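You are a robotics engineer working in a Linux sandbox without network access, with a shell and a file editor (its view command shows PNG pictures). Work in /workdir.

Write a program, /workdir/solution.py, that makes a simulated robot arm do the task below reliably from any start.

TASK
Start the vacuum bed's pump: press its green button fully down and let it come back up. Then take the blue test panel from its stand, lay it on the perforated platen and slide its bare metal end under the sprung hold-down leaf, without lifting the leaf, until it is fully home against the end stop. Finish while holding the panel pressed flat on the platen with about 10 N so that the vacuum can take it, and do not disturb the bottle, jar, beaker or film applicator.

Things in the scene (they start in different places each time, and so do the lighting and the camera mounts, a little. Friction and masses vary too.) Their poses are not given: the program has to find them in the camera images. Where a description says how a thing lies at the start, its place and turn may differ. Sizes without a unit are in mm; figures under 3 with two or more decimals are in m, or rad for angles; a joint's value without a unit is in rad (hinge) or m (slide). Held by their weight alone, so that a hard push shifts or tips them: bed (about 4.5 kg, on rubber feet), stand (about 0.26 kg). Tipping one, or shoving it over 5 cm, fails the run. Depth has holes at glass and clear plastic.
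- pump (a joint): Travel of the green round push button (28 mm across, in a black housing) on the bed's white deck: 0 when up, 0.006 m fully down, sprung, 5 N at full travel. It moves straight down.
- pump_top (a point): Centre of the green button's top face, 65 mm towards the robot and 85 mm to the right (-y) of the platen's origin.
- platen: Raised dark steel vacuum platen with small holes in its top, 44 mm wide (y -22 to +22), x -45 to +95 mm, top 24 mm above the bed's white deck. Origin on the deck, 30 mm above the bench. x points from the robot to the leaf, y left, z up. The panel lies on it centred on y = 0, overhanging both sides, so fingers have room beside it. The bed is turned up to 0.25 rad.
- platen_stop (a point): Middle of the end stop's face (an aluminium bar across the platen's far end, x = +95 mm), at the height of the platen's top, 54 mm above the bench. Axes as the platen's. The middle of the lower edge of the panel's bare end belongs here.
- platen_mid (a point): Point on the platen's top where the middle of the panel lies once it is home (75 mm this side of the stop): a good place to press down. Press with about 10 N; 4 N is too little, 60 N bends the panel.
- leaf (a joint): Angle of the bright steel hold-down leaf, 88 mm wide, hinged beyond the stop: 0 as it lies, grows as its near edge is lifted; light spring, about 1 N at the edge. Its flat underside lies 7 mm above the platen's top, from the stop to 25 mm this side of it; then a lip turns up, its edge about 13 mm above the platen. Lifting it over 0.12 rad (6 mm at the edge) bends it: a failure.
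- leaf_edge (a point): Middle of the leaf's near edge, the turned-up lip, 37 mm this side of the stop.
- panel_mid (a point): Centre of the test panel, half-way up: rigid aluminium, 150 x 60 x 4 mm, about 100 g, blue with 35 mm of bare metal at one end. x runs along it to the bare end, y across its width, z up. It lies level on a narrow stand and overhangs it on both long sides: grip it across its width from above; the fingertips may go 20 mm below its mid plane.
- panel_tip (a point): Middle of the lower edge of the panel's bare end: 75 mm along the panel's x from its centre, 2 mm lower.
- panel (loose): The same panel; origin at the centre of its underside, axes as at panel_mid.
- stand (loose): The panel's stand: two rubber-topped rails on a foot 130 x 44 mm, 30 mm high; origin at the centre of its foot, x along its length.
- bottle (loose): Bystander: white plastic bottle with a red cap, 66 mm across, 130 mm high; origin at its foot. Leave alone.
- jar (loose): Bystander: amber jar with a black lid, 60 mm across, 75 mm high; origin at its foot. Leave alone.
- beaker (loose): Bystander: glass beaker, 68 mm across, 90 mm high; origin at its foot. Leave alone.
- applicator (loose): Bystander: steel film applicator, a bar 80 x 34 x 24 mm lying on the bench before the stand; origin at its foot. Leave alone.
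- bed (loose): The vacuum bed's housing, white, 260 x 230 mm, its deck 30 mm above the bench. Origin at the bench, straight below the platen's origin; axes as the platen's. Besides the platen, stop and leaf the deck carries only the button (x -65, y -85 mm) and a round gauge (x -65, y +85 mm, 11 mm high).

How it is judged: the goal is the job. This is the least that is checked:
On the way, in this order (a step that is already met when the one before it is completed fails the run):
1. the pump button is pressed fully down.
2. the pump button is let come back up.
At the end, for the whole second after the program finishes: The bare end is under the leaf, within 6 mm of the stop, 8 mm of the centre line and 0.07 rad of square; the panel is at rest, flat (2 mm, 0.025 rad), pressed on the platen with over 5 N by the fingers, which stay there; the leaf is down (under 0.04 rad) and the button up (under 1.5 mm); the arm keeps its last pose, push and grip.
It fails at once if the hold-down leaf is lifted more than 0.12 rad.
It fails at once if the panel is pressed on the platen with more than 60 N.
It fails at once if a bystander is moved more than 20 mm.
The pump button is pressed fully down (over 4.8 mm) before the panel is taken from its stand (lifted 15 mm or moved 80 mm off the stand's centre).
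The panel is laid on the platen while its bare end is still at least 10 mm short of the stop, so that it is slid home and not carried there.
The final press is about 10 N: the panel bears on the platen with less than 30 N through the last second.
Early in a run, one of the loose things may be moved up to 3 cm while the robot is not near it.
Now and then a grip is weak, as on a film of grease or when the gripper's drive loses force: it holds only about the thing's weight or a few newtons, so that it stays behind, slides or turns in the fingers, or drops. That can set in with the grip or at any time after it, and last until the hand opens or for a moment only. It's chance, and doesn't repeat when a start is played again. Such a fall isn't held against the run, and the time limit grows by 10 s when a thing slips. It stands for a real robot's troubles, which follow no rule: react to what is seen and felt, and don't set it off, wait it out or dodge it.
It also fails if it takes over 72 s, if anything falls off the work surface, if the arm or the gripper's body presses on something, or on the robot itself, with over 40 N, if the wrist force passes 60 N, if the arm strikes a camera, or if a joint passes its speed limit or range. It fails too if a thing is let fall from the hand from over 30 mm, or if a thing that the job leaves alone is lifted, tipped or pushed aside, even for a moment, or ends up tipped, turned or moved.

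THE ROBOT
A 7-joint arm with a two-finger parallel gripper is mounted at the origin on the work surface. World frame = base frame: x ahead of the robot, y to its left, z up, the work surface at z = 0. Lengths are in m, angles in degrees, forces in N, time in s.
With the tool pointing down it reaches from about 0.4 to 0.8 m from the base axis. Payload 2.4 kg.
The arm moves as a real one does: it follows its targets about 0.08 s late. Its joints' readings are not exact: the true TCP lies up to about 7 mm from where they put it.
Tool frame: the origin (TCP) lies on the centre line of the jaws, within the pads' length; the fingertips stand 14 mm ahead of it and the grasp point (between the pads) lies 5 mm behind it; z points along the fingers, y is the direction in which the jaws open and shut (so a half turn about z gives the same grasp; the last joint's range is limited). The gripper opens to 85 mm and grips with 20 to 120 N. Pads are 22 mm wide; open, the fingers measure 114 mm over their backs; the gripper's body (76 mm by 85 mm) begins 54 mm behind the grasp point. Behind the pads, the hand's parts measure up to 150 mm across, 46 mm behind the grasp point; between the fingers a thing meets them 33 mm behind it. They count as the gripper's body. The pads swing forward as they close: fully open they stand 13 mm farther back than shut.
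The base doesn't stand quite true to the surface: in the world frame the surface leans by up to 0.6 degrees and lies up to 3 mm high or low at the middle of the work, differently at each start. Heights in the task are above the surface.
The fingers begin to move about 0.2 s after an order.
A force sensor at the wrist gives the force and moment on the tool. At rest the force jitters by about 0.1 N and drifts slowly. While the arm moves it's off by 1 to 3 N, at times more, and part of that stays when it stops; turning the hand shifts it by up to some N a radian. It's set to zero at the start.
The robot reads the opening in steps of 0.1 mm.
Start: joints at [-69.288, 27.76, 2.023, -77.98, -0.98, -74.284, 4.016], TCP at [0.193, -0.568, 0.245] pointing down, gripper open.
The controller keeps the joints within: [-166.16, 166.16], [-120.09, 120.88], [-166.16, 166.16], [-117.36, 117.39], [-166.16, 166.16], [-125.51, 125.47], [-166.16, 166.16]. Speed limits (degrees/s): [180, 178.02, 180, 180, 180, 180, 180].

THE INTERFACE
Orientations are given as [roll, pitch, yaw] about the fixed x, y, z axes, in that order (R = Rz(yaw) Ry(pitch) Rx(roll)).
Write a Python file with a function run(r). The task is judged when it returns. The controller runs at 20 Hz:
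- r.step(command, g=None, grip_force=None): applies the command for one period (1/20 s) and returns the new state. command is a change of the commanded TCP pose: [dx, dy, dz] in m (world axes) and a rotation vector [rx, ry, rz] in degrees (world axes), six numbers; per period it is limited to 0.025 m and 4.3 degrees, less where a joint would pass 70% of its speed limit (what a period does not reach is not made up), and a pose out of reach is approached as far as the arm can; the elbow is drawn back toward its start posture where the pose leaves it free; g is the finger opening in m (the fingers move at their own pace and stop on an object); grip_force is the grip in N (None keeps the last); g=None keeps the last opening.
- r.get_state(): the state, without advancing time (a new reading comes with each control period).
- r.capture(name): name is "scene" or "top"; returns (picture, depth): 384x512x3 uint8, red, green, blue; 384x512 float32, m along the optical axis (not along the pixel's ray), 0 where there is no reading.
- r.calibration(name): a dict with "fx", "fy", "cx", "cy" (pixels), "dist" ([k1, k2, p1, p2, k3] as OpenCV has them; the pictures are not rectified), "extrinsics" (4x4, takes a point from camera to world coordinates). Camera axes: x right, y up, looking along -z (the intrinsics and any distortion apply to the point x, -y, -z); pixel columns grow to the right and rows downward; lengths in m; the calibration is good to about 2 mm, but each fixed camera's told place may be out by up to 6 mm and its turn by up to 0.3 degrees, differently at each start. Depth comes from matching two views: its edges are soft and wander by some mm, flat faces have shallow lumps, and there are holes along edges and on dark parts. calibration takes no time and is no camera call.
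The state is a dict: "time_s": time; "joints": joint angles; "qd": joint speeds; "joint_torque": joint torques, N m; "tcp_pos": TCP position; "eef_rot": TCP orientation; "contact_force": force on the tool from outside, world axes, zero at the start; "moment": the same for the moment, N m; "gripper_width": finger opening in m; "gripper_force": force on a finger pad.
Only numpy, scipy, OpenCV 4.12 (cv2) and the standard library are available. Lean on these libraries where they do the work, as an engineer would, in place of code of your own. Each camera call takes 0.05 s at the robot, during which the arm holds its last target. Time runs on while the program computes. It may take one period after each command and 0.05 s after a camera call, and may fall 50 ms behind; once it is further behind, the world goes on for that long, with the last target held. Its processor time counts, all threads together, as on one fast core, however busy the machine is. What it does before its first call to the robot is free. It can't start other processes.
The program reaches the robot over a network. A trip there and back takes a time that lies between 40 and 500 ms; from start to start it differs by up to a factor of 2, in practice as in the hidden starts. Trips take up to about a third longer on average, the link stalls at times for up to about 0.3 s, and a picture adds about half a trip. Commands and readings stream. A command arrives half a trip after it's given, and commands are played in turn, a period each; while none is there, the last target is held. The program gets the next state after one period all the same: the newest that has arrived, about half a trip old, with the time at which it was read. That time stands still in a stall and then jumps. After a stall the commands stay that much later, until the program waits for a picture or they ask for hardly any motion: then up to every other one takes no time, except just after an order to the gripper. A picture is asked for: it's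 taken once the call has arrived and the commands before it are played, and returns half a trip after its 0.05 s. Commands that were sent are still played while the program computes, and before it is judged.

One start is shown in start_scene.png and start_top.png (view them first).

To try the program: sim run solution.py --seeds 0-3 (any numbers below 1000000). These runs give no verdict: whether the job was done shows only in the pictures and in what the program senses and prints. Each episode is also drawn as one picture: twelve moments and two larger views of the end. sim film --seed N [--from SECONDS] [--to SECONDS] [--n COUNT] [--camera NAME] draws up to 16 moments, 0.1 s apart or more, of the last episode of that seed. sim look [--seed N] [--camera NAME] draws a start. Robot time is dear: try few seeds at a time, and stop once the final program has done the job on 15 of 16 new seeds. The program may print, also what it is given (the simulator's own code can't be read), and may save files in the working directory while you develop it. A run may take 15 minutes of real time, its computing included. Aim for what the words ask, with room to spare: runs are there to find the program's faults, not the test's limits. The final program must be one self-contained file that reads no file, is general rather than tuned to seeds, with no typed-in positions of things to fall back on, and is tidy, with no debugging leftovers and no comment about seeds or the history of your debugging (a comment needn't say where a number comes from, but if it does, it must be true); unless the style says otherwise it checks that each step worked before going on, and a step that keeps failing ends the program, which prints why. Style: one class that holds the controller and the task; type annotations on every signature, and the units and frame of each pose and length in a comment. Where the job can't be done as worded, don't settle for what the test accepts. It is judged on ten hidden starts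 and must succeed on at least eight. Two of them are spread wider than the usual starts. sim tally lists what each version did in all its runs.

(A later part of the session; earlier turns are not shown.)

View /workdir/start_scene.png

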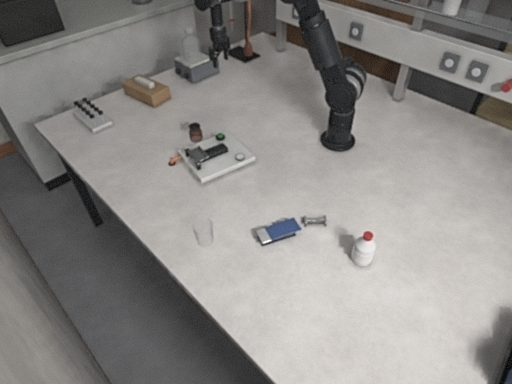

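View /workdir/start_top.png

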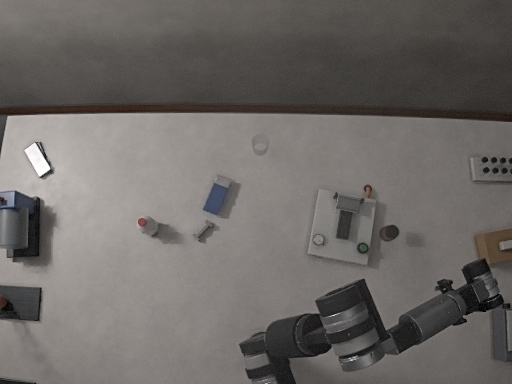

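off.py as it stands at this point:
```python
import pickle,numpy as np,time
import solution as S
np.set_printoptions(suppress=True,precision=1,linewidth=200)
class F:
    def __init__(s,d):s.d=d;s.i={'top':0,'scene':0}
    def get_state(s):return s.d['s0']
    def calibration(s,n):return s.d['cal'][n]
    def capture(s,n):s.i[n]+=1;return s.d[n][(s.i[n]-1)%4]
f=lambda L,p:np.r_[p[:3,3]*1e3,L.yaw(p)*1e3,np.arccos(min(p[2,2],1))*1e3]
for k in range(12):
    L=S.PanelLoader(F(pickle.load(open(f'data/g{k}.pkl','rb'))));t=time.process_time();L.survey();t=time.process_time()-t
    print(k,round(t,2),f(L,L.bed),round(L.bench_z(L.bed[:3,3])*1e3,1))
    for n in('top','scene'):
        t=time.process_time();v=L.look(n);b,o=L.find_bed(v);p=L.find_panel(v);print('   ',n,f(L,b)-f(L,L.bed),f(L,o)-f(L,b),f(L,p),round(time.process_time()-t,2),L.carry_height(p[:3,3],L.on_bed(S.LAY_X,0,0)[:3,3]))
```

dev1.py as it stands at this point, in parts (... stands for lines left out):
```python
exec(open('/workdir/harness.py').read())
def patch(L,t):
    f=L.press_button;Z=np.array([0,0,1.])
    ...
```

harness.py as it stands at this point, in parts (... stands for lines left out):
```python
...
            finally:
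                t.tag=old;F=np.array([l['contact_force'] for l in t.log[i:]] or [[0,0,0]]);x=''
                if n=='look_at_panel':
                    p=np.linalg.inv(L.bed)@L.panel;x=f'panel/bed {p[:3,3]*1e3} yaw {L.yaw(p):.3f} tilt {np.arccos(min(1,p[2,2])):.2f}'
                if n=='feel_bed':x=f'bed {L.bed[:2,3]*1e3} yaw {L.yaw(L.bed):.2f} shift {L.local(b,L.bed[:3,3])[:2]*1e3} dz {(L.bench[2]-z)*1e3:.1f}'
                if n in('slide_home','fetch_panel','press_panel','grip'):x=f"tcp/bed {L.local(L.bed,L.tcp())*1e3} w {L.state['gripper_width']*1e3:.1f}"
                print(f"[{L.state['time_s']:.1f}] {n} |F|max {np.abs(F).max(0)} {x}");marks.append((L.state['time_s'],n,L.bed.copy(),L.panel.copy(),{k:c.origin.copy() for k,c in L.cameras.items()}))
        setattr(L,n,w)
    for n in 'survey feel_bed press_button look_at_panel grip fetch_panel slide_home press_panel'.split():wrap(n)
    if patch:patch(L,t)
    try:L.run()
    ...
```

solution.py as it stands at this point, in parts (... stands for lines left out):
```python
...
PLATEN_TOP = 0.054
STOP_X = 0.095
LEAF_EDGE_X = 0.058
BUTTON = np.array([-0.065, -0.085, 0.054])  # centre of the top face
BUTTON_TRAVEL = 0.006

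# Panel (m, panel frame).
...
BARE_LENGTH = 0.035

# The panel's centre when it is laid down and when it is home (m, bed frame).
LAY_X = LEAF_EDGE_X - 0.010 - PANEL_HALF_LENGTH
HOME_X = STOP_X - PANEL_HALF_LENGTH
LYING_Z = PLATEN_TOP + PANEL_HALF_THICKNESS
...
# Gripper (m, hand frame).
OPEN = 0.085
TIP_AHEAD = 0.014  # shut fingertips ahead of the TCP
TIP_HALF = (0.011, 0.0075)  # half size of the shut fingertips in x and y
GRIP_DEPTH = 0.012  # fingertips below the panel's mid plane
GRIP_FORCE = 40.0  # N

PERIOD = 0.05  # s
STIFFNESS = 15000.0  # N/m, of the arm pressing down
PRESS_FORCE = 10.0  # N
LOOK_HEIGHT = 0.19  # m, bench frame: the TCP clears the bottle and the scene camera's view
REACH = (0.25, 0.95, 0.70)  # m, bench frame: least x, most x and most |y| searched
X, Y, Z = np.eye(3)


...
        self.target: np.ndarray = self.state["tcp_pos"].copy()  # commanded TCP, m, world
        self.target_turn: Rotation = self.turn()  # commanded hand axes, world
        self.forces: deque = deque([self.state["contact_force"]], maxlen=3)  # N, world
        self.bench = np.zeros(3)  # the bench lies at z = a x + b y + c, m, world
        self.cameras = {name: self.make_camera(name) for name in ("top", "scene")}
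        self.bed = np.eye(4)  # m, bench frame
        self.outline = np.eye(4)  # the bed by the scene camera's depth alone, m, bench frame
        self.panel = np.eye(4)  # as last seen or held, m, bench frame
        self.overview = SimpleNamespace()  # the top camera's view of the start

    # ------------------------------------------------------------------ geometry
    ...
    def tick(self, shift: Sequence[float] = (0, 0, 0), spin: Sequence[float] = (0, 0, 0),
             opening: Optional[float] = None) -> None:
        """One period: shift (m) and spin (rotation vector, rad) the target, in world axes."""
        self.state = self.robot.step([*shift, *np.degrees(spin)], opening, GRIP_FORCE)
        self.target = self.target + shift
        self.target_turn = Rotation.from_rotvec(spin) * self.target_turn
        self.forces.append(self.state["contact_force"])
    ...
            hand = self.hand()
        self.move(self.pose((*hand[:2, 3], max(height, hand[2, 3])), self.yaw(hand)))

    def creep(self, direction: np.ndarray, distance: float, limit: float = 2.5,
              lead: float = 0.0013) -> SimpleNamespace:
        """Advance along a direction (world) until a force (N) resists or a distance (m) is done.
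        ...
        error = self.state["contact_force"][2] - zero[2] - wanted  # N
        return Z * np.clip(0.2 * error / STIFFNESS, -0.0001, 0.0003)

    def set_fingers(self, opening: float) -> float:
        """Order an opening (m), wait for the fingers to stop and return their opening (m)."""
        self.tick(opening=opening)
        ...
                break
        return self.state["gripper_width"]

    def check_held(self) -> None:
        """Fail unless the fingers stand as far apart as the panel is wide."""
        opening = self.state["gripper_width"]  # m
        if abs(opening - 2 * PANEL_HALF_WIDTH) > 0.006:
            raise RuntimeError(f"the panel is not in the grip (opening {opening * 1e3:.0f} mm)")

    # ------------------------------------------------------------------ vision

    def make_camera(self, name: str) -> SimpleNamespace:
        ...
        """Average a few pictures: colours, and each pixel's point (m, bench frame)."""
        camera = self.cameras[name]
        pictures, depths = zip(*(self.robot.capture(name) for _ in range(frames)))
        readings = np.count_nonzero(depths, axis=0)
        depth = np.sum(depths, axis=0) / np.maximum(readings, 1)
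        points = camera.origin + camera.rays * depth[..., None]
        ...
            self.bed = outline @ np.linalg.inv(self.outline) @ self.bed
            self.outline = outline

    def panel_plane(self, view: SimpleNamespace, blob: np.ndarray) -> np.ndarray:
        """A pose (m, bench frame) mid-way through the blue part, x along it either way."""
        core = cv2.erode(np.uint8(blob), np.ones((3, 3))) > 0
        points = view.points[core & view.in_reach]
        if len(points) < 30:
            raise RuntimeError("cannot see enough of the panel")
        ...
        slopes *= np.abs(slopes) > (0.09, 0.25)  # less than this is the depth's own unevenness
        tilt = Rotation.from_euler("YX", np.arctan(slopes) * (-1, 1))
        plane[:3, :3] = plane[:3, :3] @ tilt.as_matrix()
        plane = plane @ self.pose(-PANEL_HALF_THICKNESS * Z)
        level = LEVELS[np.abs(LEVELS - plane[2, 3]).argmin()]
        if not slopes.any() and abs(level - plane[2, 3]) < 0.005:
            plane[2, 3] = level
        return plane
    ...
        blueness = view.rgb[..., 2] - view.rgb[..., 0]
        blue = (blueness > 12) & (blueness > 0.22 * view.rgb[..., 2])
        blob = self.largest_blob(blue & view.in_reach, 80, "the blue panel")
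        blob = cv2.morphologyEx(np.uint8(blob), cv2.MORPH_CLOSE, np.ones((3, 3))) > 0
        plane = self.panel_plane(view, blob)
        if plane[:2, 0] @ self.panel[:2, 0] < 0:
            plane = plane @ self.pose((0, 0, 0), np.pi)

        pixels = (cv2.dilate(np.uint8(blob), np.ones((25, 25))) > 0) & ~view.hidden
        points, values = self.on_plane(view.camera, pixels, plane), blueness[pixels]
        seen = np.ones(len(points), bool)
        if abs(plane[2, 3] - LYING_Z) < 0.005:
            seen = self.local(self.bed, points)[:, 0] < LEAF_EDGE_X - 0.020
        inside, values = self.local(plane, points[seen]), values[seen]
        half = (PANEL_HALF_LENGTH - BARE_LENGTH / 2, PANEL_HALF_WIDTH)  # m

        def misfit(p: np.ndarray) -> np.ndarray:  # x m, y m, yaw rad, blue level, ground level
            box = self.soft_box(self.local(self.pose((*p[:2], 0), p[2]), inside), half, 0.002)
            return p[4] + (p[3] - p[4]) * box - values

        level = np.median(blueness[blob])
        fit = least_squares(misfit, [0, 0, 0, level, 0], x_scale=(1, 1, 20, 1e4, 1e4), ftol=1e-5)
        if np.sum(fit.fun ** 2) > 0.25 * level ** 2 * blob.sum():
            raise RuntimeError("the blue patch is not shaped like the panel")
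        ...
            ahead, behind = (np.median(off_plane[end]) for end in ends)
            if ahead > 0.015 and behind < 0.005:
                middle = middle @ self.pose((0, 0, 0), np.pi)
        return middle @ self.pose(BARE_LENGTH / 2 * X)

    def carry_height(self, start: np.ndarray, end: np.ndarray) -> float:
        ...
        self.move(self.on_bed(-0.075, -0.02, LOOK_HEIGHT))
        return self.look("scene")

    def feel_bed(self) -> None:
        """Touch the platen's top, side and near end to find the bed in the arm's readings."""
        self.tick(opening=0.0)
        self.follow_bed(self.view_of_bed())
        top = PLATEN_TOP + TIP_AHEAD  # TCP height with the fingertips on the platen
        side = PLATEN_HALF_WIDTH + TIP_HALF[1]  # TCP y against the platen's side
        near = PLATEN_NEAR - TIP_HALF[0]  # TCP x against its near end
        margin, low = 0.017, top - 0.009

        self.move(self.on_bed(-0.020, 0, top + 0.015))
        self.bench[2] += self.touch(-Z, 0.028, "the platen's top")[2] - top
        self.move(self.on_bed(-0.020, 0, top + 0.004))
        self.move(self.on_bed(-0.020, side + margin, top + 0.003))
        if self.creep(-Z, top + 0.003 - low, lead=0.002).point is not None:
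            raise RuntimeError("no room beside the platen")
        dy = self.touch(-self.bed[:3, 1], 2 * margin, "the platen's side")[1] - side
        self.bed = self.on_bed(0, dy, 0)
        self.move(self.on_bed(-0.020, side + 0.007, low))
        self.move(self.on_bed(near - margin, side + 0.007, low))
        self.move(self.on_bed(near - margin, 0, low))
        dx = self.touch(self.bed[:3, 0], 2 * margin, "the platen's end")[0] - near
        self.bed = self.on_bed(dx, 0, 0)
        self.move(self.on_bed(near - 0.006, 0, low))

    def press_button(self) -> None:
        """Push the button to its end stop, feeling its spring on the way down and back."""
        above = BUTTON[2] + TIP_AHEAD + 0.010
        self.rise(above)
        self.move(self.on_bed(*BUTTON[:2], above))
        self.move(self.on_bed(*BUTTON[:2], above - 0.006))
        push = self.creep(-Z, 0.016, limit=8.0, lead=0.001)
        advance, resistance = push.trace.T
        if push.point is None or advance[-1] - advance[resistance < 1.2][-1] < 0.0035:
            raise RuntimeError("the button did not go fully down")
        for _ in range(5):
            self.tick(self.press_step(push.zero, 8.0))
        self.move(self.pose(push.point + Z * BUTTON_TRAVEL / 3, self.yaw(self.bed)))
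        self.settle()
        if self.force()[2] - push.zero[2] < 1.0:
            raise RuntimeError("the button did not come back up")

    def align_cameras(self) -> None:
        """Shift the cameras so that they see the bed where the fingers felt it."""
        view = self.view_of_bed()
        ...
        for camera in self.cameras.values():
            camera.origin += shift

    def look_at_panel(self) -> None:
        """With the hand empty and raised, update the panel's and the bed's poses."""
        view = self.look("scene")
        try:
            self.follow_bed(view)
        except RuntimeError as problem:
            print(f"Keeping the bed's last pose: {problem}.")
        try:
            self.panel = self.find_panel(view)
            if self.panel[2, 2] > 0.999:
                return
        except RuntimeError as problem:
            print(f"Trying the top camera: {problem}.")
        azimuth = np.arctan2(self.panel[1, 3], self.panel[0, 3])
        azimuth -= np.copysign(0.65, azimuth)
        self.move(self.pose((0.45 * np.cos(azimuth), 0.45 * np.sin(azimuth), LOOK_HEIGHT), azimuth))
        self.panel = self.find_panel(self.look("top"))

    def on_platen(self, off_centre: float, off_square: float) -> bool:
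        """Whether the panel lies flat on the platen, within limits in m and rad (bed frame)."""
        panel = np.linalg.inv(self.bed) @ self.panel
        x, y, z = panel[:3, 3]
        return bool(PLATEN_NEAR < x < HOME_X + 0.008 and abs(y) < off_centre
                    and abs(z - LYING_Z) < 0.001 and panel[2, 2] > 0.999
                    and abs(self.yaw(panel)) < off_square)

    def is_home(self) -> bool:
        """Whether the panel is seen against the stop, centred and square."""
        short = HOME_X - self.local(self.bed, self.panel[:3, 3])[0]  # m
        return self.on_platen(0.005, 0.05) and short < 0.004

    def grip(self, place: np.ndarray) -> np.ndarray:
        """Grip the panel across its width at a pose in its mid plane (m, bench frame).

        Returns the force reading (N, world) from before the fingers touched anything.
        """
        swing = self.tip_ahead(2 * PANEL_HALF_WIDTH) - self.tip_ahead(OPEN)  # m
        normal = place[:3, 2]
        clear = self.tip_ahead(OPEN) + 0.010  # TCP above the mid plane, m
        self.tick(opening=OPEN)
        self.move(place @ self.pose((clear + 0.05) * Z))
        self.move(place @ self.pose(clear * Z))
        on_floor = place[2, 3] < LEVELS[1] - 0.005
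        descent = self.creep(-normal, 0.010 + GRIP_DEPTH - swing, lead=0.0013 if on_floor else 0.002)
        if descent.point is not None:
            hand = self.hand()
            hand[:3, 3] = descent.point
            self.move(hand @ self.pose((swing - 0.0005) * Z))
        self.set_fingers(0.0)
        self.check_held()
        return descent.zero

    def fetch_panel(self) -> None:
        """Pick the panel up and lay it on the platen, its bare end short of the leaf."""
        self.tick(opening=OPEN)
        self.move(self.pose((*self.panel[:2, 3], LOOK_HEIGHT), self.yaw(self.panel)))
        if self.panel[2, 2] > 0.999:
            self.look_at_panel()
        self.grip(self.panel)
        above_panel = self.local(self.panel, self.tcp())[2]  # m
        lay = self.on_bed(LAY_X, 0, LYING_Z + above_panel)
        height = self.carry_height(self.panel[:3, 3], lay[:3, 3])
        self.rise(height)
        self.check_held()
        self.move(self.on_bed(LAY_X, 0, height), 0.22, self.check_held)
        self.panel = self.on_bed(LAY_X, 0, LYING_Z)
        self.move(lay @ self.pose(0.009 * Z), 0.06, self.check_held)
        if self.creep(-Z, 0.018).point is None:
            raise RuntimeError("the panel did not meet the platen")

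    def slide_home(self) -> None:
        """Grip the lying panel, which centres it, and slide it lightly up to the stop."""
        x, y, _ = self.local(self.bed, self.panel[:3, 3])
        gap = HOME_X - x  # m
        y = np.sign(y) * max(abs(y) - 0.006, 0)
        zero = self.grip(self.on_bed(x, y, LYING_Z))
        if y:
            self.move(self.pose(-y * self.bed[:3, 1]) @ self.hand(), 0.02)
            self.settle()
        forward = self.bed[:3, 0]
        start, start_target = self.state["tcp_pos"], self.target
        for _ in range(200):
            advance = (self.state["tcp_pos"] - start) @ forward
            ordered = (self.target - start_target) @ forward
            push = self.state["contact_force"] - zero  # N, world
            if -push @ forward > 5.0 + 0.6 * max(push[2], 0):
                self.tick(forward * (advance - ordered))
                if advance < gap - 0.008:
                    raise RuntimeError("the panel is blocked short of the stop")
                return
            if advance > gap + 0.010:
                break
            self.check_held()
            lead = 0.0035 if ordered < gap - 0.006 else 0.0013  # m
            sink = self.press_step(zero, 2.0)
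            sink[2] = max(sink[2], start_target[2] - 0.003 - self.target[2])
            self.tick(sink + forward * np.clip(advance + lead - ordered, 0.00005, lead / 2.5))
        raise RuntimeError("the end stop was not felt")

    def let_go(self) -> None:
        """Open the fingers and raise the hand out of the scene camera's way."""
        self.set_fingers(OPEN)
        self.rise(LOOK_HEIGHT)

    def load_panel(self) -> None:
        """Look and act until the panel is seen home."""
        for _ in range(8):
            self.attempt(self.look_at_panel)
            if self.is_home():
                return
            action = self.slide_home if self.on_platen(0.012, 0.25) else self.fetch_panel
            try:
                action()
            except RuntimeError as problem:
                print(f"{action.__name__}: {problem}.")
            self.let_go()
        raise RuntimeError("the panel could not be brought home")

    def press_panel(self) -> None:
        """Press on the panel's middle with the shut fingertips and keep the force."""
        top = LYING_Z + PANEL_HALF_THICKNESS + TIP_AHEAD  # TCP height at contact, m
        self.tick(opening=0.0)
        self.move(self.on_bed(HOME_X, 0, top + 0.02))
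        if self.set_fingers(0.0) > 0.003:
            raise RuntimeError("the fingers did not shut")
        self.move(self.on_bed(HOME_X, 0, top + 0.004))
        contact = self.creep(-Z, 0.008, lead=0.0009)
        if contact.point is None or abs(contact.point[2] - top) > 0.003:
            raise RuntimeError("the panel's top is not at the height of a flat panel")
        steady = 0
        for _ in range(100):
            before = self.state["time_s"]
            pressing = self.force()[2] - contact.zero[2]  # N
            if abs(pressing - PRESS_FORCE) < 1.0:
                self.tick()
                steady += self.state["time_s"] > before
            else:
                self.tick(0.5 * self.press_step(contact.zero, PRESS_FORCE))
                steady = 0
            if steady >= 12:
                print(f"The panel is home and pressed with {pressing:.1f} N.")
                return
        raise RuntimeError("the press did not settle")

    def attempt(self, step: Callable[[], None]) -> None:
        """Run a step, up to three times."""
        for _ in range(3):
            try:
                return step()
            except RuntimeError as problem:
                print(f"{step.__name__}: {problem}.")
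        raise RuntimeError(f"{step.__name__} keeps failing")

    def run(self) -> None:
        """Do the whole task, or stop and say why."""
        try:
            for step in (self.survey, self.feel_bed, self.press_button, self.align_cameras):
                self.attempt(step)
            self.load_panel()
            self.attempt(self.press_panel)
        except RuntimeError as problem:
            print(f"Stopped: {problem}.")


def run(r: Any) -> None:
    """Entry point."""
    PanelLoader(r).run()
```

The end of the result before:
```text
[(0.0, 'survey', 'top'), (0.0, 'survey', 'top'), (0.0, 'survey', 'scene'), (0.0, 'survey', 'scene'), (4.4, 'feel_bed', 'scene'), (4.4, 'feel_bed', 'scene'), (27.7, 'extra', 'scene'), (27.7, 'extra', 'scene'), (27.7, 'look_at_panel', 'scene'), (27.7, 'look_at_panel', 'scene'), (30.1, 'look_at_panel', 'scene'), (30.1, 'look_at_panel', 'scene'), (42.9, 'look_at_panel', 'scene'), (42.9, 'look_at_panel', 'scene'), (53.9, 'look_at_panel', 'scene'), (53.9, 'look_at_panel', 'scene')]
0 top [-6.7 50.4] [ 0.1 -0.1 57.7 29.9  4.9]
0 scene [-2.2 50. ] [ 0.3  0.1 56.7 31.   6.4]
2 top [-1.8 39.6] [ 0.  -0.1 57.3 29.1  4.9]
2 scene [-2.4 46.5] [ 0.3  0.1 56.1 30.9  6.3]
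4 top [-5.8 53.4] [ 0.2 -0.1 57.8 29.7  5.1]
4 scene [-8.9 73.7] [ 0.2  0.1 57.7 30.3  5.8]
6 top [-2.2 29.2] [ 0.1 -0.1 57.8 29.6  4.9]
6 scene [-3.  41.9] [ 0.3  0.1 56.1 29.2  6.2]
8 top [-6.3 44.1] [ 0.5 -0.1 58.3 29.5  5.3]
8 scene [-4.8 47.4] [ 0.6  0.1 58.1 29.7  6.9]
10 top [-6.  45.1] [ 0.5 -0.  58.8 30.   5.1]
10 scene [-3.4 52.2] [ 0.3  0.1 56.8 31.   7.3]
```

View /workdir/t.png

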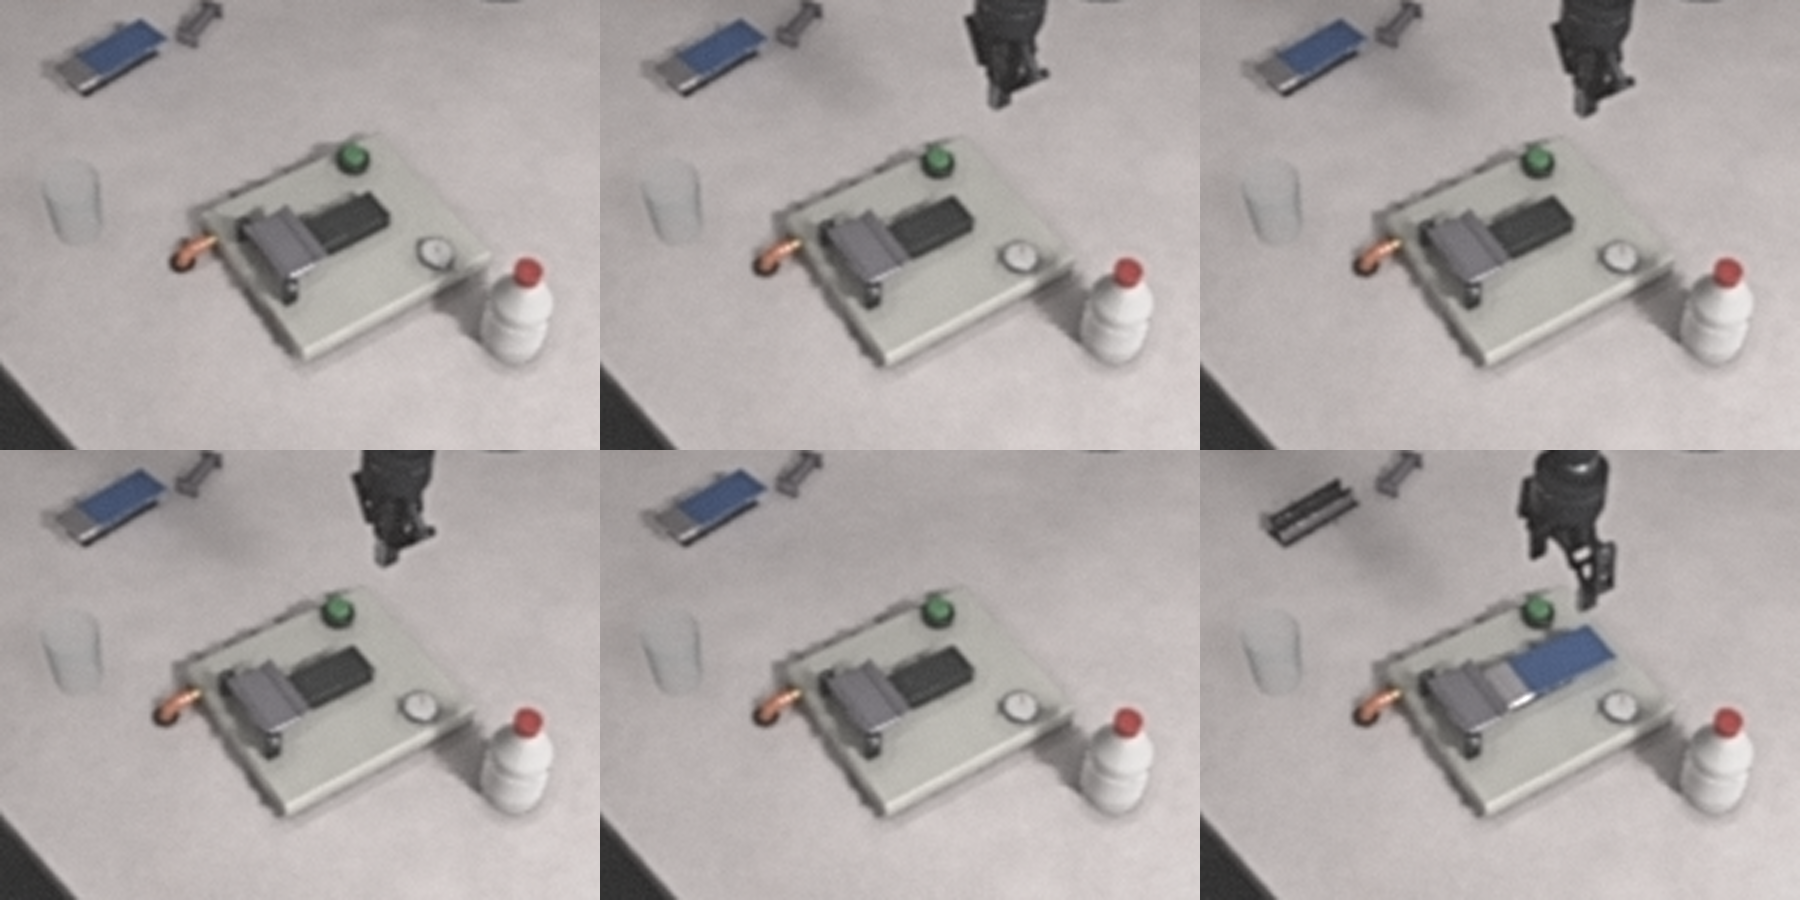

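```bash
cd /workdir; python3 - <<'E'
s=open('solution.py').read()
def rep(a,b):
    global s
    assert s.count(a)==1,a
    s=s.replace(a,b)
def between(a,b,new):
    global s
    assert s.count(a)==1 and s.count(b)==1,(a,b)
    s=s[:s.index(a)]+new+s[s.index(b):]
rep('''BUTTON = np.array([-0.065, -0.085, 0.054])  # centre of the top face
''','''BUTTON = np.array([-0.065, -0.085, 0.049])  # middle of the green cap as the cameras see it
BUTTON_TOP = 0.052
''')
rep("LEAF_EDGE_X - 0.010 - PANEL","LEAF_EDGE_X - 0.012 - PANEL")
rep("TIP_HALF = (0.011, 0.0075)  # half size of the shut fingertips in x and y","TIP_HALF = (0.011, 0.0117)  # half size of the shut fingers in x and y, 8 mm up from the tips")
rep("GRIP_FORCE = 40.0","GRIP_FORCE = 25.0")
rep("STIFFNESS = 15000.0  # N/m, of the arm pressing down","STIFFNESS = 10000.0  # N/m, roughly, of the arm pressing down\nBRISK = 0.030  # m/s, for guarded moves where no contact is expected")
rep('''        self.bench = np.zeros(3)''','''        self.backlog = 0  # idle periods owed to the link to catch up after a stall
        self.bench = np.zeros(3)''')
rep('''        self.overview = SimpleNamespace()''','''        self.blocked_side = 0  # side of the panel (sign of its y) with no room for a finger
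        self.overview = SimpleNamespace()''')
rep('''        self.state = self.robot.step([*shift, *np.degrees(spin)], opening, GRIP_FORCE)
''','''        before = self.state["time_s"]
        self.state = self.robot.step([*shift, *np.degrees(spin)], opening, GRIP_FORCE)
        if self.state["time_s"] <= before:
            self.backlog = min(self.backlog + 2, 10)
        elif not np.any(shift):
            self.backlog = max(self.backlog - 1, 0)
''')
rep('''        readings = np.count_nonzero''','''        self.backlog = 0
        readings = np.count_nonzero''')
between("    def creep(","    def set_fingers(",'''    def feed(self, lead: float, speed: float) -> float:
        """One period's advance (m) at a speed (m/s), given the target's lead (m) on the TCP.

        It pauses while the link catches up, and when the arm falls a quarter of a second
        behind, so that late readings cannot let a contact force grow far.
        """
        if self.backlog:
            return 0.0
        return float(np.clip(0.25 * speed + 0.0005 - lead, 0.0001, speed * PERIOD))

    def creep(self, direction: np.ndarray, distance: float, speed: float = 0.009,
              limit: float = 2.5, brisk: float = 0.0) -> SimpleNamespace:
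        """Advance along a direction (world) until a force (N) resists or a distance (m) is done.

        The first brisk m of the way are covered faster than speed (m/s). Returns the contact
        point (TCP, m, bench frame; None without contact), the force reading before the move
        (N, world) and a trace of (advance m, resisting force N).
        """
        self.settle()
        start, start_target = self.state["tcp_pos"], self.target
        result = SimpleNamespace(point=None, zero=self.force(), trace=[])
        for _ in range(300):
            advance = (self.state["tcp_pos"] - start) @ direction
            ordered = (self.target - start_target) @ direction
            resistance = (result.zero - self.state["contact_force"]) @ direction
            result.trace.append((advance, resistance))
            if resistance > limit:
                result.point = self.tcp()
                break
            if ordered > distance - 1e-6 and advance > distance - 0.002:
                break
            step = self.feed(ordered - advance, BRISK if ordered < brisk else speed)
            self.tick(direction * min(step, distance - ordered))
        return result

    def touch(self, direction: np.ndarray, distance: float, speed: float, what: str) -> np.ndarray:
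        """Creep (m, m/s, world axes) until contact and return the TCP there (m, bed frame)."""
        point = self.creep(direction, distance, speed).point
        if point is None:
            raise RuntimeError(f"felt nothing at {what}")
        return self.local(self.bed, point)

    def press_step(self, zero: np.ndarray, wanted: float) -> np.ndarray:
        """One period's shift (m, world) towards pressing down with the wanted force (N)."""
        error = self.state["contact_force"][2] - zero[2] - wanted  # N
        return Z * (0.0 if self.backlog else np.clip(0.17 * error / STIFFNESS, -0.0002, 0.0003))

''')
between("    def check_held(","    # ------------------------------------------------------------------ vision",'''    def check_not_empty(self) -> None:
        """Fail if the fingers have shut on nothing."""
        if self.state["gripper_width"] < 0.002:
            raise RuntimeError("the panel has slipped out of the fingers")

''')
rep('''    def panel_plane(self, view: SimpleNamespace, blob: np.ndarray) -> np.ndarray:
        """A pose (m, bench frame) mid-way through the blue part, x along it either way."""
        core = cv2.erode(np.uint8(blob), np.ones((3, 3))) > 0
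''','''    def panel_face(self, view: SimpleNamespace, core: np.ndarray) -> np.ndarray:
        """A pose (m, bench frame) on the face with these pixels, x along it either way."""
''')
rep('''        plane = plane @ self.pose(-PANEL_HALF_THICKNESS * Z)
        level = LEVELS[np.abs(LEVELS - plane[2, 3]).argmin()]
''','''        level = min(LEVELS + PANEL_HALF_THICKNESS, key=lambda z: abs(z - plane[2, 3]))
''')
rep('''        blob = cv2.morphologyEx(np.uint8(blob), cv2.MORPH_CLOSE, np.ones((3, 3))) > 0
        plane = self.panel_plane(view, blob)
''','''        blob = cv2.morphologyEx(np.uint8(blob), cv2.MORPH_CLOSE, np.ones((3, 3))) > 0
        level = np.percentile(blueness[blob], 85)
        plane = self.panel_face(view, blob & (cv2.blur(blueness, (3, 3)) > 0.72 * level))
''')
rep('''        if abs(plane[2, 3] - LYING_Z) < 0.005:
            seen = self.local(self.bed, points)[:, 0] < LEAF_EDGE_X - 0.020
''','''        if abs(plane[2, 3] - LYING_Z) < 0.008:  # the leaf may hide the far end
            seen = self.local(self.bed, points)[:, 0] < LEAF_EDGE_X - 0.025
''')
rep("inside), half, 0.002)","inside), half, 0.0055)")
rep('''        level = np.median(blueness[blob])
''','')
rep("return middle @ self.pose(BARE_LENGTH / 2 * X)",'''return middle @ self.pose((BARE_LENGTH / 2, 0, -PANEL_HALF_THICKNESS))

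    def find_blocked_side(self, view: SimpleNamespace) -> int:
        """The side of the panel (sign of its y) that leans on or abuts something, or 0."""
        if abs(self.panel[2, 1]) > 0.3:
            return int(np.sign(self.panel[2, 1]))
        x, y, z = self.local(self.panel, view.points[view.valid]).T  # m, panel frame
        for side in (1, -1):
            finger = (np.abs(x) < 0.013) & (np.abs(side * y - OPEN / 2 - 0.003) < 0.009)
            if np.sum(z[finger] > 0.010) > max(2, 0.25 * finger.sum()):
                return side
        return 0''')
rep("X, Y, Z = np.eye(3)","Z = np.array([0.0, 0.0, 1.0])")
between("    def feel_bed(","    def align_cameras(",'''    def feel_bed(self) -> None:
        """Touch the platen's top, side and near end to find the bed in the arm's readings."""
        self.tick(opening=0.0)
        self.follow_bed(self.view_of_bed())
        top = PLATEN_TOP + TIP_AHEAD  # TCP height with the fingertips on the platen, m
        side = PLATEN_HALF_WIDTH + TIP_HALF[1]  # TCP y against the platen's side, m
        near = PLATEN_NEAR - TIP_HALF[0]  # TCP x against its near end, m
        margin, low = 0.017, top - 0.009  # m

        self.move(self.on_bed(-0.020, 0, top + 0.013))
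        self.bench[2] += self.touch(-Z, 0.029, 0.009, "the platen's top")[2] - top
        self.move(self.on_bed(-0.020, 0, top + 0.004))
        self.move(self.on_bed(-0.020, side + margin, top + 0.003))
        if self.creep(-Z, top + 0.003 - low, 0.015).point is not None:
            raise RuntimeError("no room beside the platen")
        dy = self.touch(-self.bed[:3, 1], 2 * margin, 0.012, "the platen's side")[1] - side
        self.bed = self.on_bed(0, dy, 0)
        self.move(self.on_bed(-0.020, side + 0.005, low))
        self.move(self.on_bed(near - margin, side + 0.005, low))
        self.move(self.on_bed(near - margin, 0, low))
        dx = self.touch(self.bed[:3, 0], 2 * margin, 0.012, "the platen's end")[0] - near
        self.bed = self.on_bed(dx, 0, 0)
        self.move(self.on_bed(near - 0.004, 0, low))

    def press_button(self) -> None:
        """Push the button to its end stop, feeling its spring on the way down and back."""
        above = BUTTON_TOP + TIP_AHEAD + 0.005  # TCP height, m
        self.rise(above + 0.002)
        self.move(self.on_bed(*BUTTON[:2], above))
        push = self.creep(-Z, 0.017, 0.007, limit=7.5)
        advance, resistance = np.transpose(push.trace)
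        if push.point is None or advance[-1] - advance[resistance < 1.2][-1] < 0.0045:
            raise RuntimeError("the button did not go fully down")
        for _ in range(4):
            self.tick()
        self.move(self.pose(push.point + Z * BUTTON_TRAVEL / 2, self.yaw(self.bed)))
        self.settle()
        if self.force()[2] - push.zero[2] < 1.0:
            raise RuntimeError("the button did not come back up")

''')
between("    def look_at_panel(","    def attempt(",'''    def look_at_panel(self) -> None:
        """With the hand empty and raised, update the panel's and the bed's poses."""
        view = self.look("scene")
        try:
            self.follow_bed(view)
        except RuntimeError as problem:
            print(f"Keeping the bed's last pose: {problem}.")
        try:
            self.panel = self.find_panel(view)
            if self.panel[2, 2] < 0.999:
                raise RuntimeError("the panel lies askew")
        except RuntimeError as problem:
            print(f"Turning to the top camera: {problem}.")
            azimuth = np.arctan2(self.panel[1, 3], self.panel[0, 3])
            azimuth -= np.copysign(0.65, azimuth)
            self.move(self.pose((0, 0, LOOK_HEIGHT), azimuth) @ self.pose((0.45, 0, 0)))
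            view = self.look("top")
            self.panel = self.find_panel(view)
        self.blocked_side = self.find_blocked_side(view)

    def lies_on_platen(self) -> bool:
        """Whether the panel was last seen flat on the platen, pointing towards the stop."""
        panel = np.linalg.inv(self.bed) @ self.panel
        x, y, z = panel[:3, 3]  # m, bed frame
        return bool(PLATEN_NEAR - 0.005 < x < HOME_X + 0.010 and abs(y) < PLATEN_HALF_WIDTH + 0.003
                    and abs(z - LYING_Z) < 0.005 and panel[2, 2] > 0.999
                    and abs(self.yaw(panel)) < 0.5)

    def is_home(self) -> bool:
        """Whether the panel was last seen against the stop, centred and square."""
        panel = np.linalg.inv(self.bed) @ self.panel  # m, bed frame
        return bool(self.lies_on_platen() and panel[0, 3] > HOME_X - 0.004
                    and abs(panel[1, 3]) < 0.005 and abs(self.yaw(panel)) < 0.05)

    def hover(self, opening: float) -> None:
        """Bring the raised hand over the panel, setting the fingers' opening (m) on the way."""
        self.tick(opening=opening)
        self.move(self.pose((*self.panel[:2, 3], LOOK_HEIGHT), self.yaw(self.panel)))

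    def grip(self, place: np.ndarray, depth: float) -> np.ndarray:
        """Grip the panel at a pose in its mid plane (m, bench frame), depth (m) below it.

        Where the fingers meet a floor first, they grip just above that floor. Returns the
        force reading (N, world) from before they touched anything.
        """
        swing = self.tip_ahead(2 * PANEL_HALF_WIDTH) - self.tip_ahead(OPEN)  # m
        clear = 0.009  # open fingertips above the mid plane, m
        if place[2, 2] < 0.999:
            self.move(place @ self.pose(0.07 * Z))
        self.move(place @ self.pose((self.tip_ahead(OPEN) + clear) * Z))
        descent = self.creep(-place[:3, 2], max(clear + depth - swing, 0.0), 0.012)
        if descent.point is not None:
            hand = self.hand()
            hand[:3, 3] = descent.point
            self.move(hand @ self.pose((swing - 0.001) * Z))
        opening = self.set_fingers(0.0)
        if abs(opening - 2 * PANEL_HALF_WIDTH) > 0.006:
            raise RuntimeError(f"the fingers shut to {opening * 1e3:.0f} mm, not on the panel")
        return descent.zero

    def fetch_panel(self) -> None:
        """Pick the panel up and lay it on the platen, its bare end short of the leaf."""
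        self.hover(OPEN)
        if self.panel[2, 2] > 0.999 and self.panel[2, 3] > LEVELS[0] + 0.010:
            self.look_at_panel()  # it may have been moved while the arm was on its way
        self.grip(self.panel, GRIP_DEPTH + (0.004 if self.panel[2, 3] < LEVELS[0] + 0.010 else 0))
        laid = LYING_Z + self.local(self.panel, self.tcp())[2]  # TCP height once it is laid, m
        lay = self.on_bed(LAY_X, 0, LYING_Z)
        height = self.carry_height(self.panel[:3, 3], lay[:3, 3])
        self.rise(height)
        self.check_not_empty()
        self.move(self.on_bed(LAY_X, 0, height), 0.22, self.check_not_empty)
        self.panel = lay
        if self.creep(-Z, height - laid + 0.008, brisk=height - laid - 0.009).point is None:
            raise RuntimeError("the panel did not meet the platen")

    def drag_clear(self) -> None:
        """With shut fingertips on its face, drag the panel away from its blocked side."""
        away = self.pose((0, 0, 0), self.yaw(self.panel))[:3, 1] * -self.blocked_side  # world
        distance = 0.045 if abs(self.panel[2, 1]) > 0.3 else 0.028  # m
        self.hover(0.0)
        self.move(self.pose(self.panel[:3, 3] + 0.008 * away + (TIP_AHEAD + 0.018) * Z,
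                            self.yaw(self.panel)))
        contact = self.creep(-Z, 0.030, 0.012)
        if contact.point is None:
            raise RuntimeError("felt nothing at the panel's face")
        for _ in range(160):
            push = self.state["contact_force"] - contact.zero  # N, world
            if (self.tcp() - contact.point) @ away > distance:
                return
            if -push @ away > 15.0:
                break
            if push[2] < 2.0:
                self.tick(-Z * self.feed(self.state["tcp_pos"][2] - self.target[2], 0.012))
            else:
                lead = (self.target - self.state["tcp_pos"]) @ away  # m
                self.tick(self.press_step(contact.zero, 6.0) + away * self.feed(lead, 0.02))
        raise RuntimeError("the panel does not come clear")

    def slide_home(self) -> None:
        """Grip the lying panel, centre it and slide it lightly up to the stop."""
        panel = np.linalg.inv(self.bed) @ self.panel
        x, y = panel[:2, 3]  # m, bed frame
        self.hover(OPEN)
        if abs(y) < 0.007 and abs(self.yaw(panel)) < 0.12:  # shutting the fingers centres it
            zero = self.grip(self.on_bed(x, 0, LYING_Z), GRIP_DEPTH)
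        else:  # the fingers have to stay above the platen
            zero = self.grip(self.panel, PANEL_HALF_THICKNESS - 0.0005)
            self.move(self.on_bed(x, 0, self.hand()[2, 3]), 0.02)
            self.settle()
        forward, gap = self.bed[:3, 0], HOME_X - x  # world; m
        start, start_target = self.state["tcp_pos"], self.target
        for _ in range(200):
            advance = (self.state["tcp_pos"] - start) @ forward
            ordered = (self.target - start_target) @ forward
            push = self.state["contact_force"] - zero  # N, world
            if -push @ forward > 3.5 + 0.6 * max(push[2], 0):
                if advance < gap - 0.008:
                    raise RuntimeError("the panel is blocked short of the stop")
                return
            if advance > gap + 0.010:
                break
            self.check_not_empty()
            sink = self.press_step(zero, 2.0)
            sink[2] = max(sink[2], start_target[2] - 0.003 - self.target[2])
            speed = 0.025 if ordered < gap - 0.006 else 0.010  # m/s
            self.tick(sink + forward * self.feed(ordered - advance, speed))
        raise RuntimeError("the end stop was not felt")

    def load_panel(self) -> None:
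        """Look and act until the panel is seen home."""
        for _ in range(8):
            self.attempt(self.look_at_panel)
            if self.is_home():
                return
            if self.lies_on_platen():
                action = self.slide_home
            else:
                action = self.drag_clear if self.blocked_side else self.fetch_panel
            try:
                action()
            except RuntimeError as problem:
                print(f"{action.__name__}: {problem}.")
            if self.state["gripper_width"] > 0.002:
                self.set_fingers(OPEN)
            self.rise(LOOK_HEIGHT)
        raise RuntimeError("the panel could not be brought home")

    def press_panel(self) -> None:
        """Press on the panel's middle with the shut fingertips and keep the force."""
        top = LYING_Z + PANEL_HALF_THICKNESS + TIP_AHEAD  # TCP height at contact, m
        self.tick(opening=0.0)
        self.move(self.on_bed(HOME_X, 0, top + 0.006))
        contact = self.creep(-Z, 0.012, 0.005, limit=4.0)
        if contact.point is None or abs(contact.point[2] - top) > 0.003:
            raise RuntimeError("the panel's top is not at the height of a flat panel")
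        steady = 0
        for _ in range(100):
            before = self.state["time_s"]
            pressing = self.force()[2] - contact.zero[2]  # N
            if abs(pressing - PRESS_FORCE) < 1.0:
                self.tick()
                steady += self.state["time_s"] > before
            else:
                self.tick(self.press_step(contact.zero, PRESS_FORCE))
                steady = 0
            if steady >= 10:
                print(f"The panel is home and pressed with {pressing:.1f} N.")
                return
        raise RuntimeError("the press did not settle")

''')
open('solution.py','w').write(s)
E
sed -i "s/fetch_panel slide_home press_panel'.split/fetch_panel slide_home press_panel drag_clear'.split/; s/tilt {np.arccos(min(1,p\[2,2\])):.2f}/tilt {p[2,0]:.2f} {p[2,1]:.2f} blk {L.blocked_side}/" harness.py
OMP_NUM_THREADS=1 python3 off.py | cut -c1-150
cat > dev.py <<'E'
exec(open('/workdir/harness.py').read())
def run(r):go(r)
E
sim run dev.py --seeds 0-3
```

```text
0 0.42 [ 562.   122.2   -0.  -248.1    0. ] 5.1
    top [ 0.2 -0.3  0.  -3.5  0. ] [ 8.6 -0.8  0.   0.   0. ] [ 563.3 -200.2   32.   139.5    0. ] 0.2 0.097
    scene [ 0.3 -0.3  0.  -5.9  0. ] [ 1.8 -4.7  0.   0.   0. ] [ 562.9 -199.    32.   150.7    0. ] 0.17 0.097
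1 0.35 [ 423.5 -162.4    0.   225.7    0. ] -4.3
    top [-0.3  0.1 -0.   2.8  0. ] [5.4 1.1 0.  0.  0. ] [596.7 253.8  32.  240.    0. ] 0.18 0.10073219374858908
    scene [ 1.  -0.5  0.   5.9  0. ] [ 0.4 -5.9 -0.   0.   0. ] [594.5 248.3  32.  239.6   0. ] 0.13 0.10073219374858908
2 0.34 [ 537.1  192.6   -0.  -203.2    0. ] 2.8
    top [ 0.1 -0.2 -0.  -2.1 -0. ] [ 8.8 -0.2  0.   0.   0. ] [ 632.3 -122.7   32.  -342.8    0. ] 0.16 0.097
    scene [-0.   0.1  0.  10.5  0. ] [ 2.6 -7.2  0.   0.   0. ] [ 633.9 -123.9   32.  -344.7    0. ] 0.15 0.097
3 0.38 [ 554.   220.    -0.  -204.9    0. ] 3.8
    top [ 0.2 -0.4 -0.  -3.1  0. ] [ 8.3 -1.6  0.   0.   0. ] [ 563.  -220.1   32.   -12.     0. ] 0.16 0.097
    scene [-0.1  0.2  0.  -3.3  0. ] [ 1.9 -6.5 -0.   0.   0. ] [ 565.8 -216.6   32.     8.8    0. ] 0.15 0.097
4 0.33 [ 477.7 -120.9   -0.    30.3    0. ] -3.0
    top [-0.5  0.4 -0.   5.6  0. ] [6.5 0.1 0.  0.  0. ] [ 621.1   87.2   32.  -358.6    0. ] 0.18 0.097
    scene [ 0.  -0.1  0.  20.3  0. ] [ 3.1 -7.4  0.   0.   0. ] [ 620.7   85.9   32.  -344.3    0. ] 0.14 0.097
5 0.32 [ 480.  -264.3   -0.  -116.4    0. ] -2.9
    top [ 0.6 -0.7 -0.  -8.4  0. ] [ 4.7 -0.1  0.   0.   0. ] [ 496.2  156.7   32.  -155.6    0. ] 0.15 0.097
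    scene [-0.6  0.6  0.  26.4  0. ] [ 2.8 -8.   0.   0.   0. ] [ 492.9  156.    32.  -133.4    0. ] 0.12 0.097
6 0.42 [490.8 263.   -0.  -52.1   0. ] 8.4
    top [-0.3  0.2  0.   4.2  0. ] [ 8.1 -1.5  0.   0.   0. ] [ 548.6 -141.9   32.   199.6    0. ] 0.2 0.097
    scene [-0.2  0.2 -0.   1.   0. ] [ 3.  -4.6  0.   0.   0. ] [ 548.4 -139.1   32.   201.4    0. ] 0.2 0.097
7 0.4 [ 432.7 -142.1   -0.  -130.8    0. ] -1.4
    top [ 0.2 -0.1 -0.  -1.4  0. ] [ 6.5 -1.2  0.  -0.   0. ] [591.8 111.6  32.  -25.4   0. ] 0.21 0.097
    scene [0.  0.1 0.  7.3 0. ] [  2.6 -10.7  -0.   -0.    0. ] [591.4 107.3  32.  -29.    0. ] 0.16 0.097
8 0.47 [430.8 308.5  -0.  132.8   0. ] 1.3
    top [-0.1  0.2 -0.   2.9  0. ] [5.5 1.2 0.  0.  0. ] [ 549.  -108.4   32.   239.5    0. ] 0.24 0.11700000000000008
    scene [ 0.  -0.1  0.   8.9  0. ] [ 3.6 -4.6 -0.   0.   0. ] [ 549.7 -106.9   32.   250.9    0. ] 0.18 0.11700000000000008
9 0.44 [ 484.5 -178.5   -0.   150.     0. ] -0.7
    top [-0.3  0.1 -0.   3.5  0. ] [ 6.6 -1.1  0.   0.   0. ] [ 620.6   67.1   32.  -234.4    0. ] 0.22 0.097
    scene [-0.  -0.1  0.  -4.2  0. ] [ 2.8 -6.5 -0.   0.   0. ] [ 618.9   70.4   32.  -219.1    0. ] 0.16 0.097
10 0.53 [ 500.2  137.5   -0.  -167.6    0. ] 2.3
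    top [-0.2  0.  -0.   0.7  0. ] [ 7.5 -0.7  0.   0.   0. ] [ 486.4 -294.4   32.  -214.3    0. ] 0.25 0.097
    scene [  0.4  -0.4   0.  -12.3   0. ] [ 2.2 -5.4 -0.   0.   0. ] [ 487.1 -291.4   32.  -195.4    0. ] 0.22 0.097
11 0.43 [ 562.6  104.    -0.  -241.7    0. ] 1.0
    top [ 0.5 -0.4 -0.  -6.8  0. ] [ 6.3 -0.3  0.  -0.   0. ] [ 614.6 -185.    32.  -538.1    0. ] 0.22 0.097
    scene [-0.2  0.3  0.  23.7  0. ] [ 2.  -8.8  0.   0.   0. ] [ 617.1 -186.8   32.  -536.     0. ] 0.25 0.097
seed 0: ran (46.36 s, 0.17 s of it while the program computed)
  peaks (forces smoothed over 0.04 s; joint_speed as a share of its limit): {'wrist_N': 17.38, 'joint_speed': 0.35}
  printed:
    [0.0] survey |F|max [0 0 0] 
    The bed has been moved.
    [15.0] feel_bed |F|max [11.3  6.2 11. ] bed [564.1 108.4] yaw -0.25 shift [  5.3 -12.9] dz -2.8
    [19.1] press_button |F|max [ 5.   1.2 17.5] 
    [20.4] look_at_panel |F|max [0 0 0] panel/bed [  74.8 -294.4   32. ] yaw 0.403 tilt 0.00 0.00 blk 0
    [22.3] look_at_panel |F|max [0 0 0] panel/bed [  73.5 -294.9   32. ] yaw 0.403 tilt 0.00 0.00 blk 0
    [25.6] grip |F|max [2.9 1.2 9.5] tcp/bed [  73.7 -295.2   29.5] w 59.1
    [31.2] fetch_panel |F|max [3.4 4.7 9.6] tcp/bed [-28.8  -0.1  60.3] w 54.6
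    [32.8] look_at_panel |F|max [0 0 0] panel/bed [-24.5  -1.5  56. ] yaw -0.000 tilt 0.00 0.00 blk 0
    [36.2] grip |F|max [1.8 0.8 8.4] tcp/bed [-24.4  -0.1  53.5] w 59.2
    [38.6] slide_home |F|max [10.2  1.5  8.4] tcp/bed [18.9 -0.1 53.6] w 59.1
    [40.0] look_at_panel |F|max [0 0 0] panel/bed [19.7 -1.1 56. ] yaw 0.002 tilt 0.00 0.00 blk 0
    The panel is home and pressed with 10.9 N.
    [45.0] press_panel |F|max [ 5.   1.2 11. ] tcp/bed [20.  -0.  71.9] w 0.0
    data/r17630_15639.pkl
seed 1: ran (72.88 s, 0.1 s of it while the program computed)
  peaks (forces smoothed over 0.04 s; joint_speed as a share of its limit): {'wrist_N': 17.77, 'joint_speed': 0.37}
  printed:
    [0.0] survey |F|max [0 0 0] 
    The bed has been moved.
    [14.4] feel_bed |F|max [ 6.4  8.9 18.8] bed [ 447.6 -177.8] yaw 0.21 shift [ 19.7 -20.2] dz 4.7
    [18.4] press_button |F|max [ 2.7  4.6 16.3] 
    [19.7] look_at_panel |F|max [0 0 0] panel/bed [230.  382.7  32. ] yaw 0.031 tilt 0.00 0.00 blk 0
    [22.6] look_at_panel |F|max [0 0 0] panel/bed [229.9 382.8  32. ] yaw 0.032 tilt 0.00 0.00 blk 0
    [25.8] grip |F|max [1.1 2.8 8.6] tcp/bed [230.1 382.3  29.3] w 59.1
    [31.4] fetch_panel |F|max [1.5 2.8 9.7] tcp/bed [-29.   -0.4  55.3] w 59.1
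    [32.9] look_at_panel |F|max [0 0 0] panel/bed [-30.4  -0.7  56. ] yaw 0.033 tilt 0.00 0.00 blk 0
    [36.2] grip |F|max [ 0.9  2.3 11. ] tcp/bed [-30.3  -0.4  53.2] w 59.2
    [38.4] slide_home |F|max [ 8.1  2.3 11. ] tcp/bed [15.  -0.4 53.2] w 59.1
    [39.9] look_at_panel |F|max [0 0 0] panel/bed [15.1 -1.1 56. ] yaw 0.031 tilt 0.00 0.00 blk 0
    [43.4] grip |F|max [ 1.2  2.3 10.6] tcp/bed [15.2 -0.3 53.2] w 59.2
    [43.7] slide_home |F|max [ 4.4  2.3 10.6] tcp/bed [15.2 -0.2 53.4] w 59.2
    [45.2] look_at_panel |F|max [0 0 0] panel/bed [15.3 -0.8 56. ] yaw 0.032 tilt 0.00 0.00 blk 0
    [48.6] grip |F|max [ 0.9  3.  11.1] tcp/bed [15.3 -0.4 53.3] w 59.2
    [49.0] slide_home |F|max [ 4.5  3.  11.1] tcp/bed [15.4 -0.3 53.4] w 59.2
    [50.4] look_at_panel |F|max [0 0 0] panel/bed [15.1 -1.  56. ] yaw 0.033 tilt 0.00 0.00 blk 0
    [53.8] grip |F|max [ 1.1  2.4 12.2] tcp/bed [15.1 -0.4 53.3] w 59.2
    [54.2] slide_home |F|max [ 6.3  2.4 12.2] tcp/bed [15.2 -0.3 53.4] w 59.2
    [55.7] look_at_panel |F|max [0 0 0] panel/bed [15.2 -0.9 56. ] yaw 0.035 tilt 0.00 0.00 blk 0
    [59.1] grip |F|max [ 1.   1.7 11.5] tcp/bed [15.2 -0.4 53.3] w 59.2
    [59.5] slide_home |F|max [ 6.   1.7 11.6] tcp/bed [15.3 -0.4 53.4] w 59.2
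    [60.9] look_at_panel |F|max [0 0 0] panel/bed [15.2 -1.  56. ] yaw 0.034 tilt 0.00 0.00 blk 0
    [64.3] grip |F|max [ 0.9  2.2 11.4] tcp/bed [15.2 -0.4 53.3] w 59.2
    [64.7] slide_home |F|max [ 5.6  2.2 11.5] tcp/bed [15.3 -0.4 53.4] w 59.2
    [66.2] look_at_panel |F|max [0 0 0] panel/bed [15.1 -1.1 56. ] yaw 0.032 tilt 0.00 0.00 blk 0
    [69.6] grip |F|max [ 0.9  2.3 10.9] tcp/bed [15.1 -0.4 53.3] w 59.2
    [70.0] slide_home |F|max [ 5.8  2.3 10.9] tcp/bed [15.2 -0.4 53.4] w 59.2
    Stopped: the panel could not be brought home.
    data/r17685_15642.pkl
seed 2: ran (46.37 s, 0.12 s of it while the program computed)
  peaks (forces smoothed over 0.04 s; joint_speed as a share of its limit): {'wrist_N': 15.75, 'joint_speed': 0.21}
  printed:
    [0.0] survey |F|max [0 0 0] 
    The bed has been moved.
    [15.2] feel_bed |F|max [ 7.   6.5 11.8] bed [546.9 202.1] yaw -0.22 shift [ 7.3 11.4] dz -3.3
    [19.3] press_button |F|max [ 3.2  2.  16. ] 
    [20.6] look_at_panel |F|max [0 0 0] panel/bed [ 149.8 -298.7   32. ] yaw -0.126 tilt 0.00 0.00 blk 0
    [22.7] look_at_panel |F|max [0 0 0] panel/bed [ 149.8 -298.7   32. ] yaw -0.122 tilt 0.00 0.00 blk 0
    [26.0] grip |F|max [1.  1.  5.5] tcp/bed [ 149.7 -298.7   28.6] w 59.2
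    [31.3] fetch_panel |F|max [1.3 1.7 5.5] tcp/bed [-29.   -0.1  52.4] w 59.2
    [32.8] look_at_panel |F|max [0 0 0] panel/bed [-26.9  -0.4  56. ] yaw 0.005 tilt 0.00 0.00 blk 0
    [36.3] grip |F|max [ 1.2  1.1 10.1] tcp/bed [-26.9  -0.1  53. ] w 59.2
    [38.7] slide_home |F|max [ 8.9  1.3 10.1] tcp/bed [17.9 -0.1 52.9] w 59.2
    [40.2] look_at_panel |F|max [0 0 0] panel/bed [19.1 -0.6 56. ] yaw 0.005 tilt 0.00 0.00 blk 0
    The panel is home and pressed with 10.6 N.
    [45.0] press_panel |F|max [ 3.2  1.  10.6] tcp/bed [20.1 -0.  71.8] w 0.0
    data/r17628_15644.pkl
seed 3: ran (42.8 s, 0.12 s of it while the program computed)
  peaks (forces smoothed over 0.04 s; joint_speed as a share of its limit): {'wrist_N': 20.05, 'joint_speed': 0.31}
  printed:
    [0.0] survey |F|max [0 0 0] 
    The bed has been moved.
    [13.7] feel_bed |F|max [ 9.2  8.3 16.2] bed [ 496.8 -123.6] yaw 0.03 shift [19.3 -3.5] dz -1.3
    [17.6] press_button |F|max [ 2.7  5.8 19.1] 
    [18.9] look_at_panel |F|max [0 0 0] panel/bed [126.2 213.   32. ] yaw -0.373 tilt 0.00 0.00 blk 0
    [21.0] look_at_panel |F|max [0 0 0] panel/bed [126.2 213.1  32. ] yaw -0.370 tilt 0.00 0.00 blk 0
    [24.2] grip |F|max [1. 1. 9.] tcp/bed [126.3 213.1  28.9] w 59.2
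    [28.9] fetch_panel |F|max [1.7 1.4 9. ] tcp/bed [-29.1  -0.1  52.9] w 59.1
    [30.3] look_at_panel |F|max [0 0 0] panel/bed [-30.4   0.4  56. ] yaw 0.015 tilt 0.00 0.00 blk 0
    [33.7] grip |F|max [ 0.7  1.1 12.3] tcp/bed [-30.5  -0.1  53. ] w 59.2
    [36.2] slide_home |F|max [ 8.7  1.1 12.3] tcp/bed [17.3  0.4 53. ] w 59.1
    [37.6] look_at_panel |F|max [0 0 0] panel/bed [18.2  0.8 56. ] yaw 0.030 tilt 0.00 0.00 blk 0
    The panel is home and pressed with 10.8 N.
    [41.4] press_panel |F|max [ 3.1  1.2 11.1] tcp/bed [20.  -0.1 71.8] w 0.0
    data/r17622_15646.pkl
seed 0 drawn, picture: /workdir/pics/film_18_0.png
seed 1 drawn, picture: /workdir/pics/film_18_1.png
seed 2 drawn, picture: /workdir/pics/film_18_2.png
seed 3 drawn, picture: /workdir/pics/film_18_3.png
4 run
```

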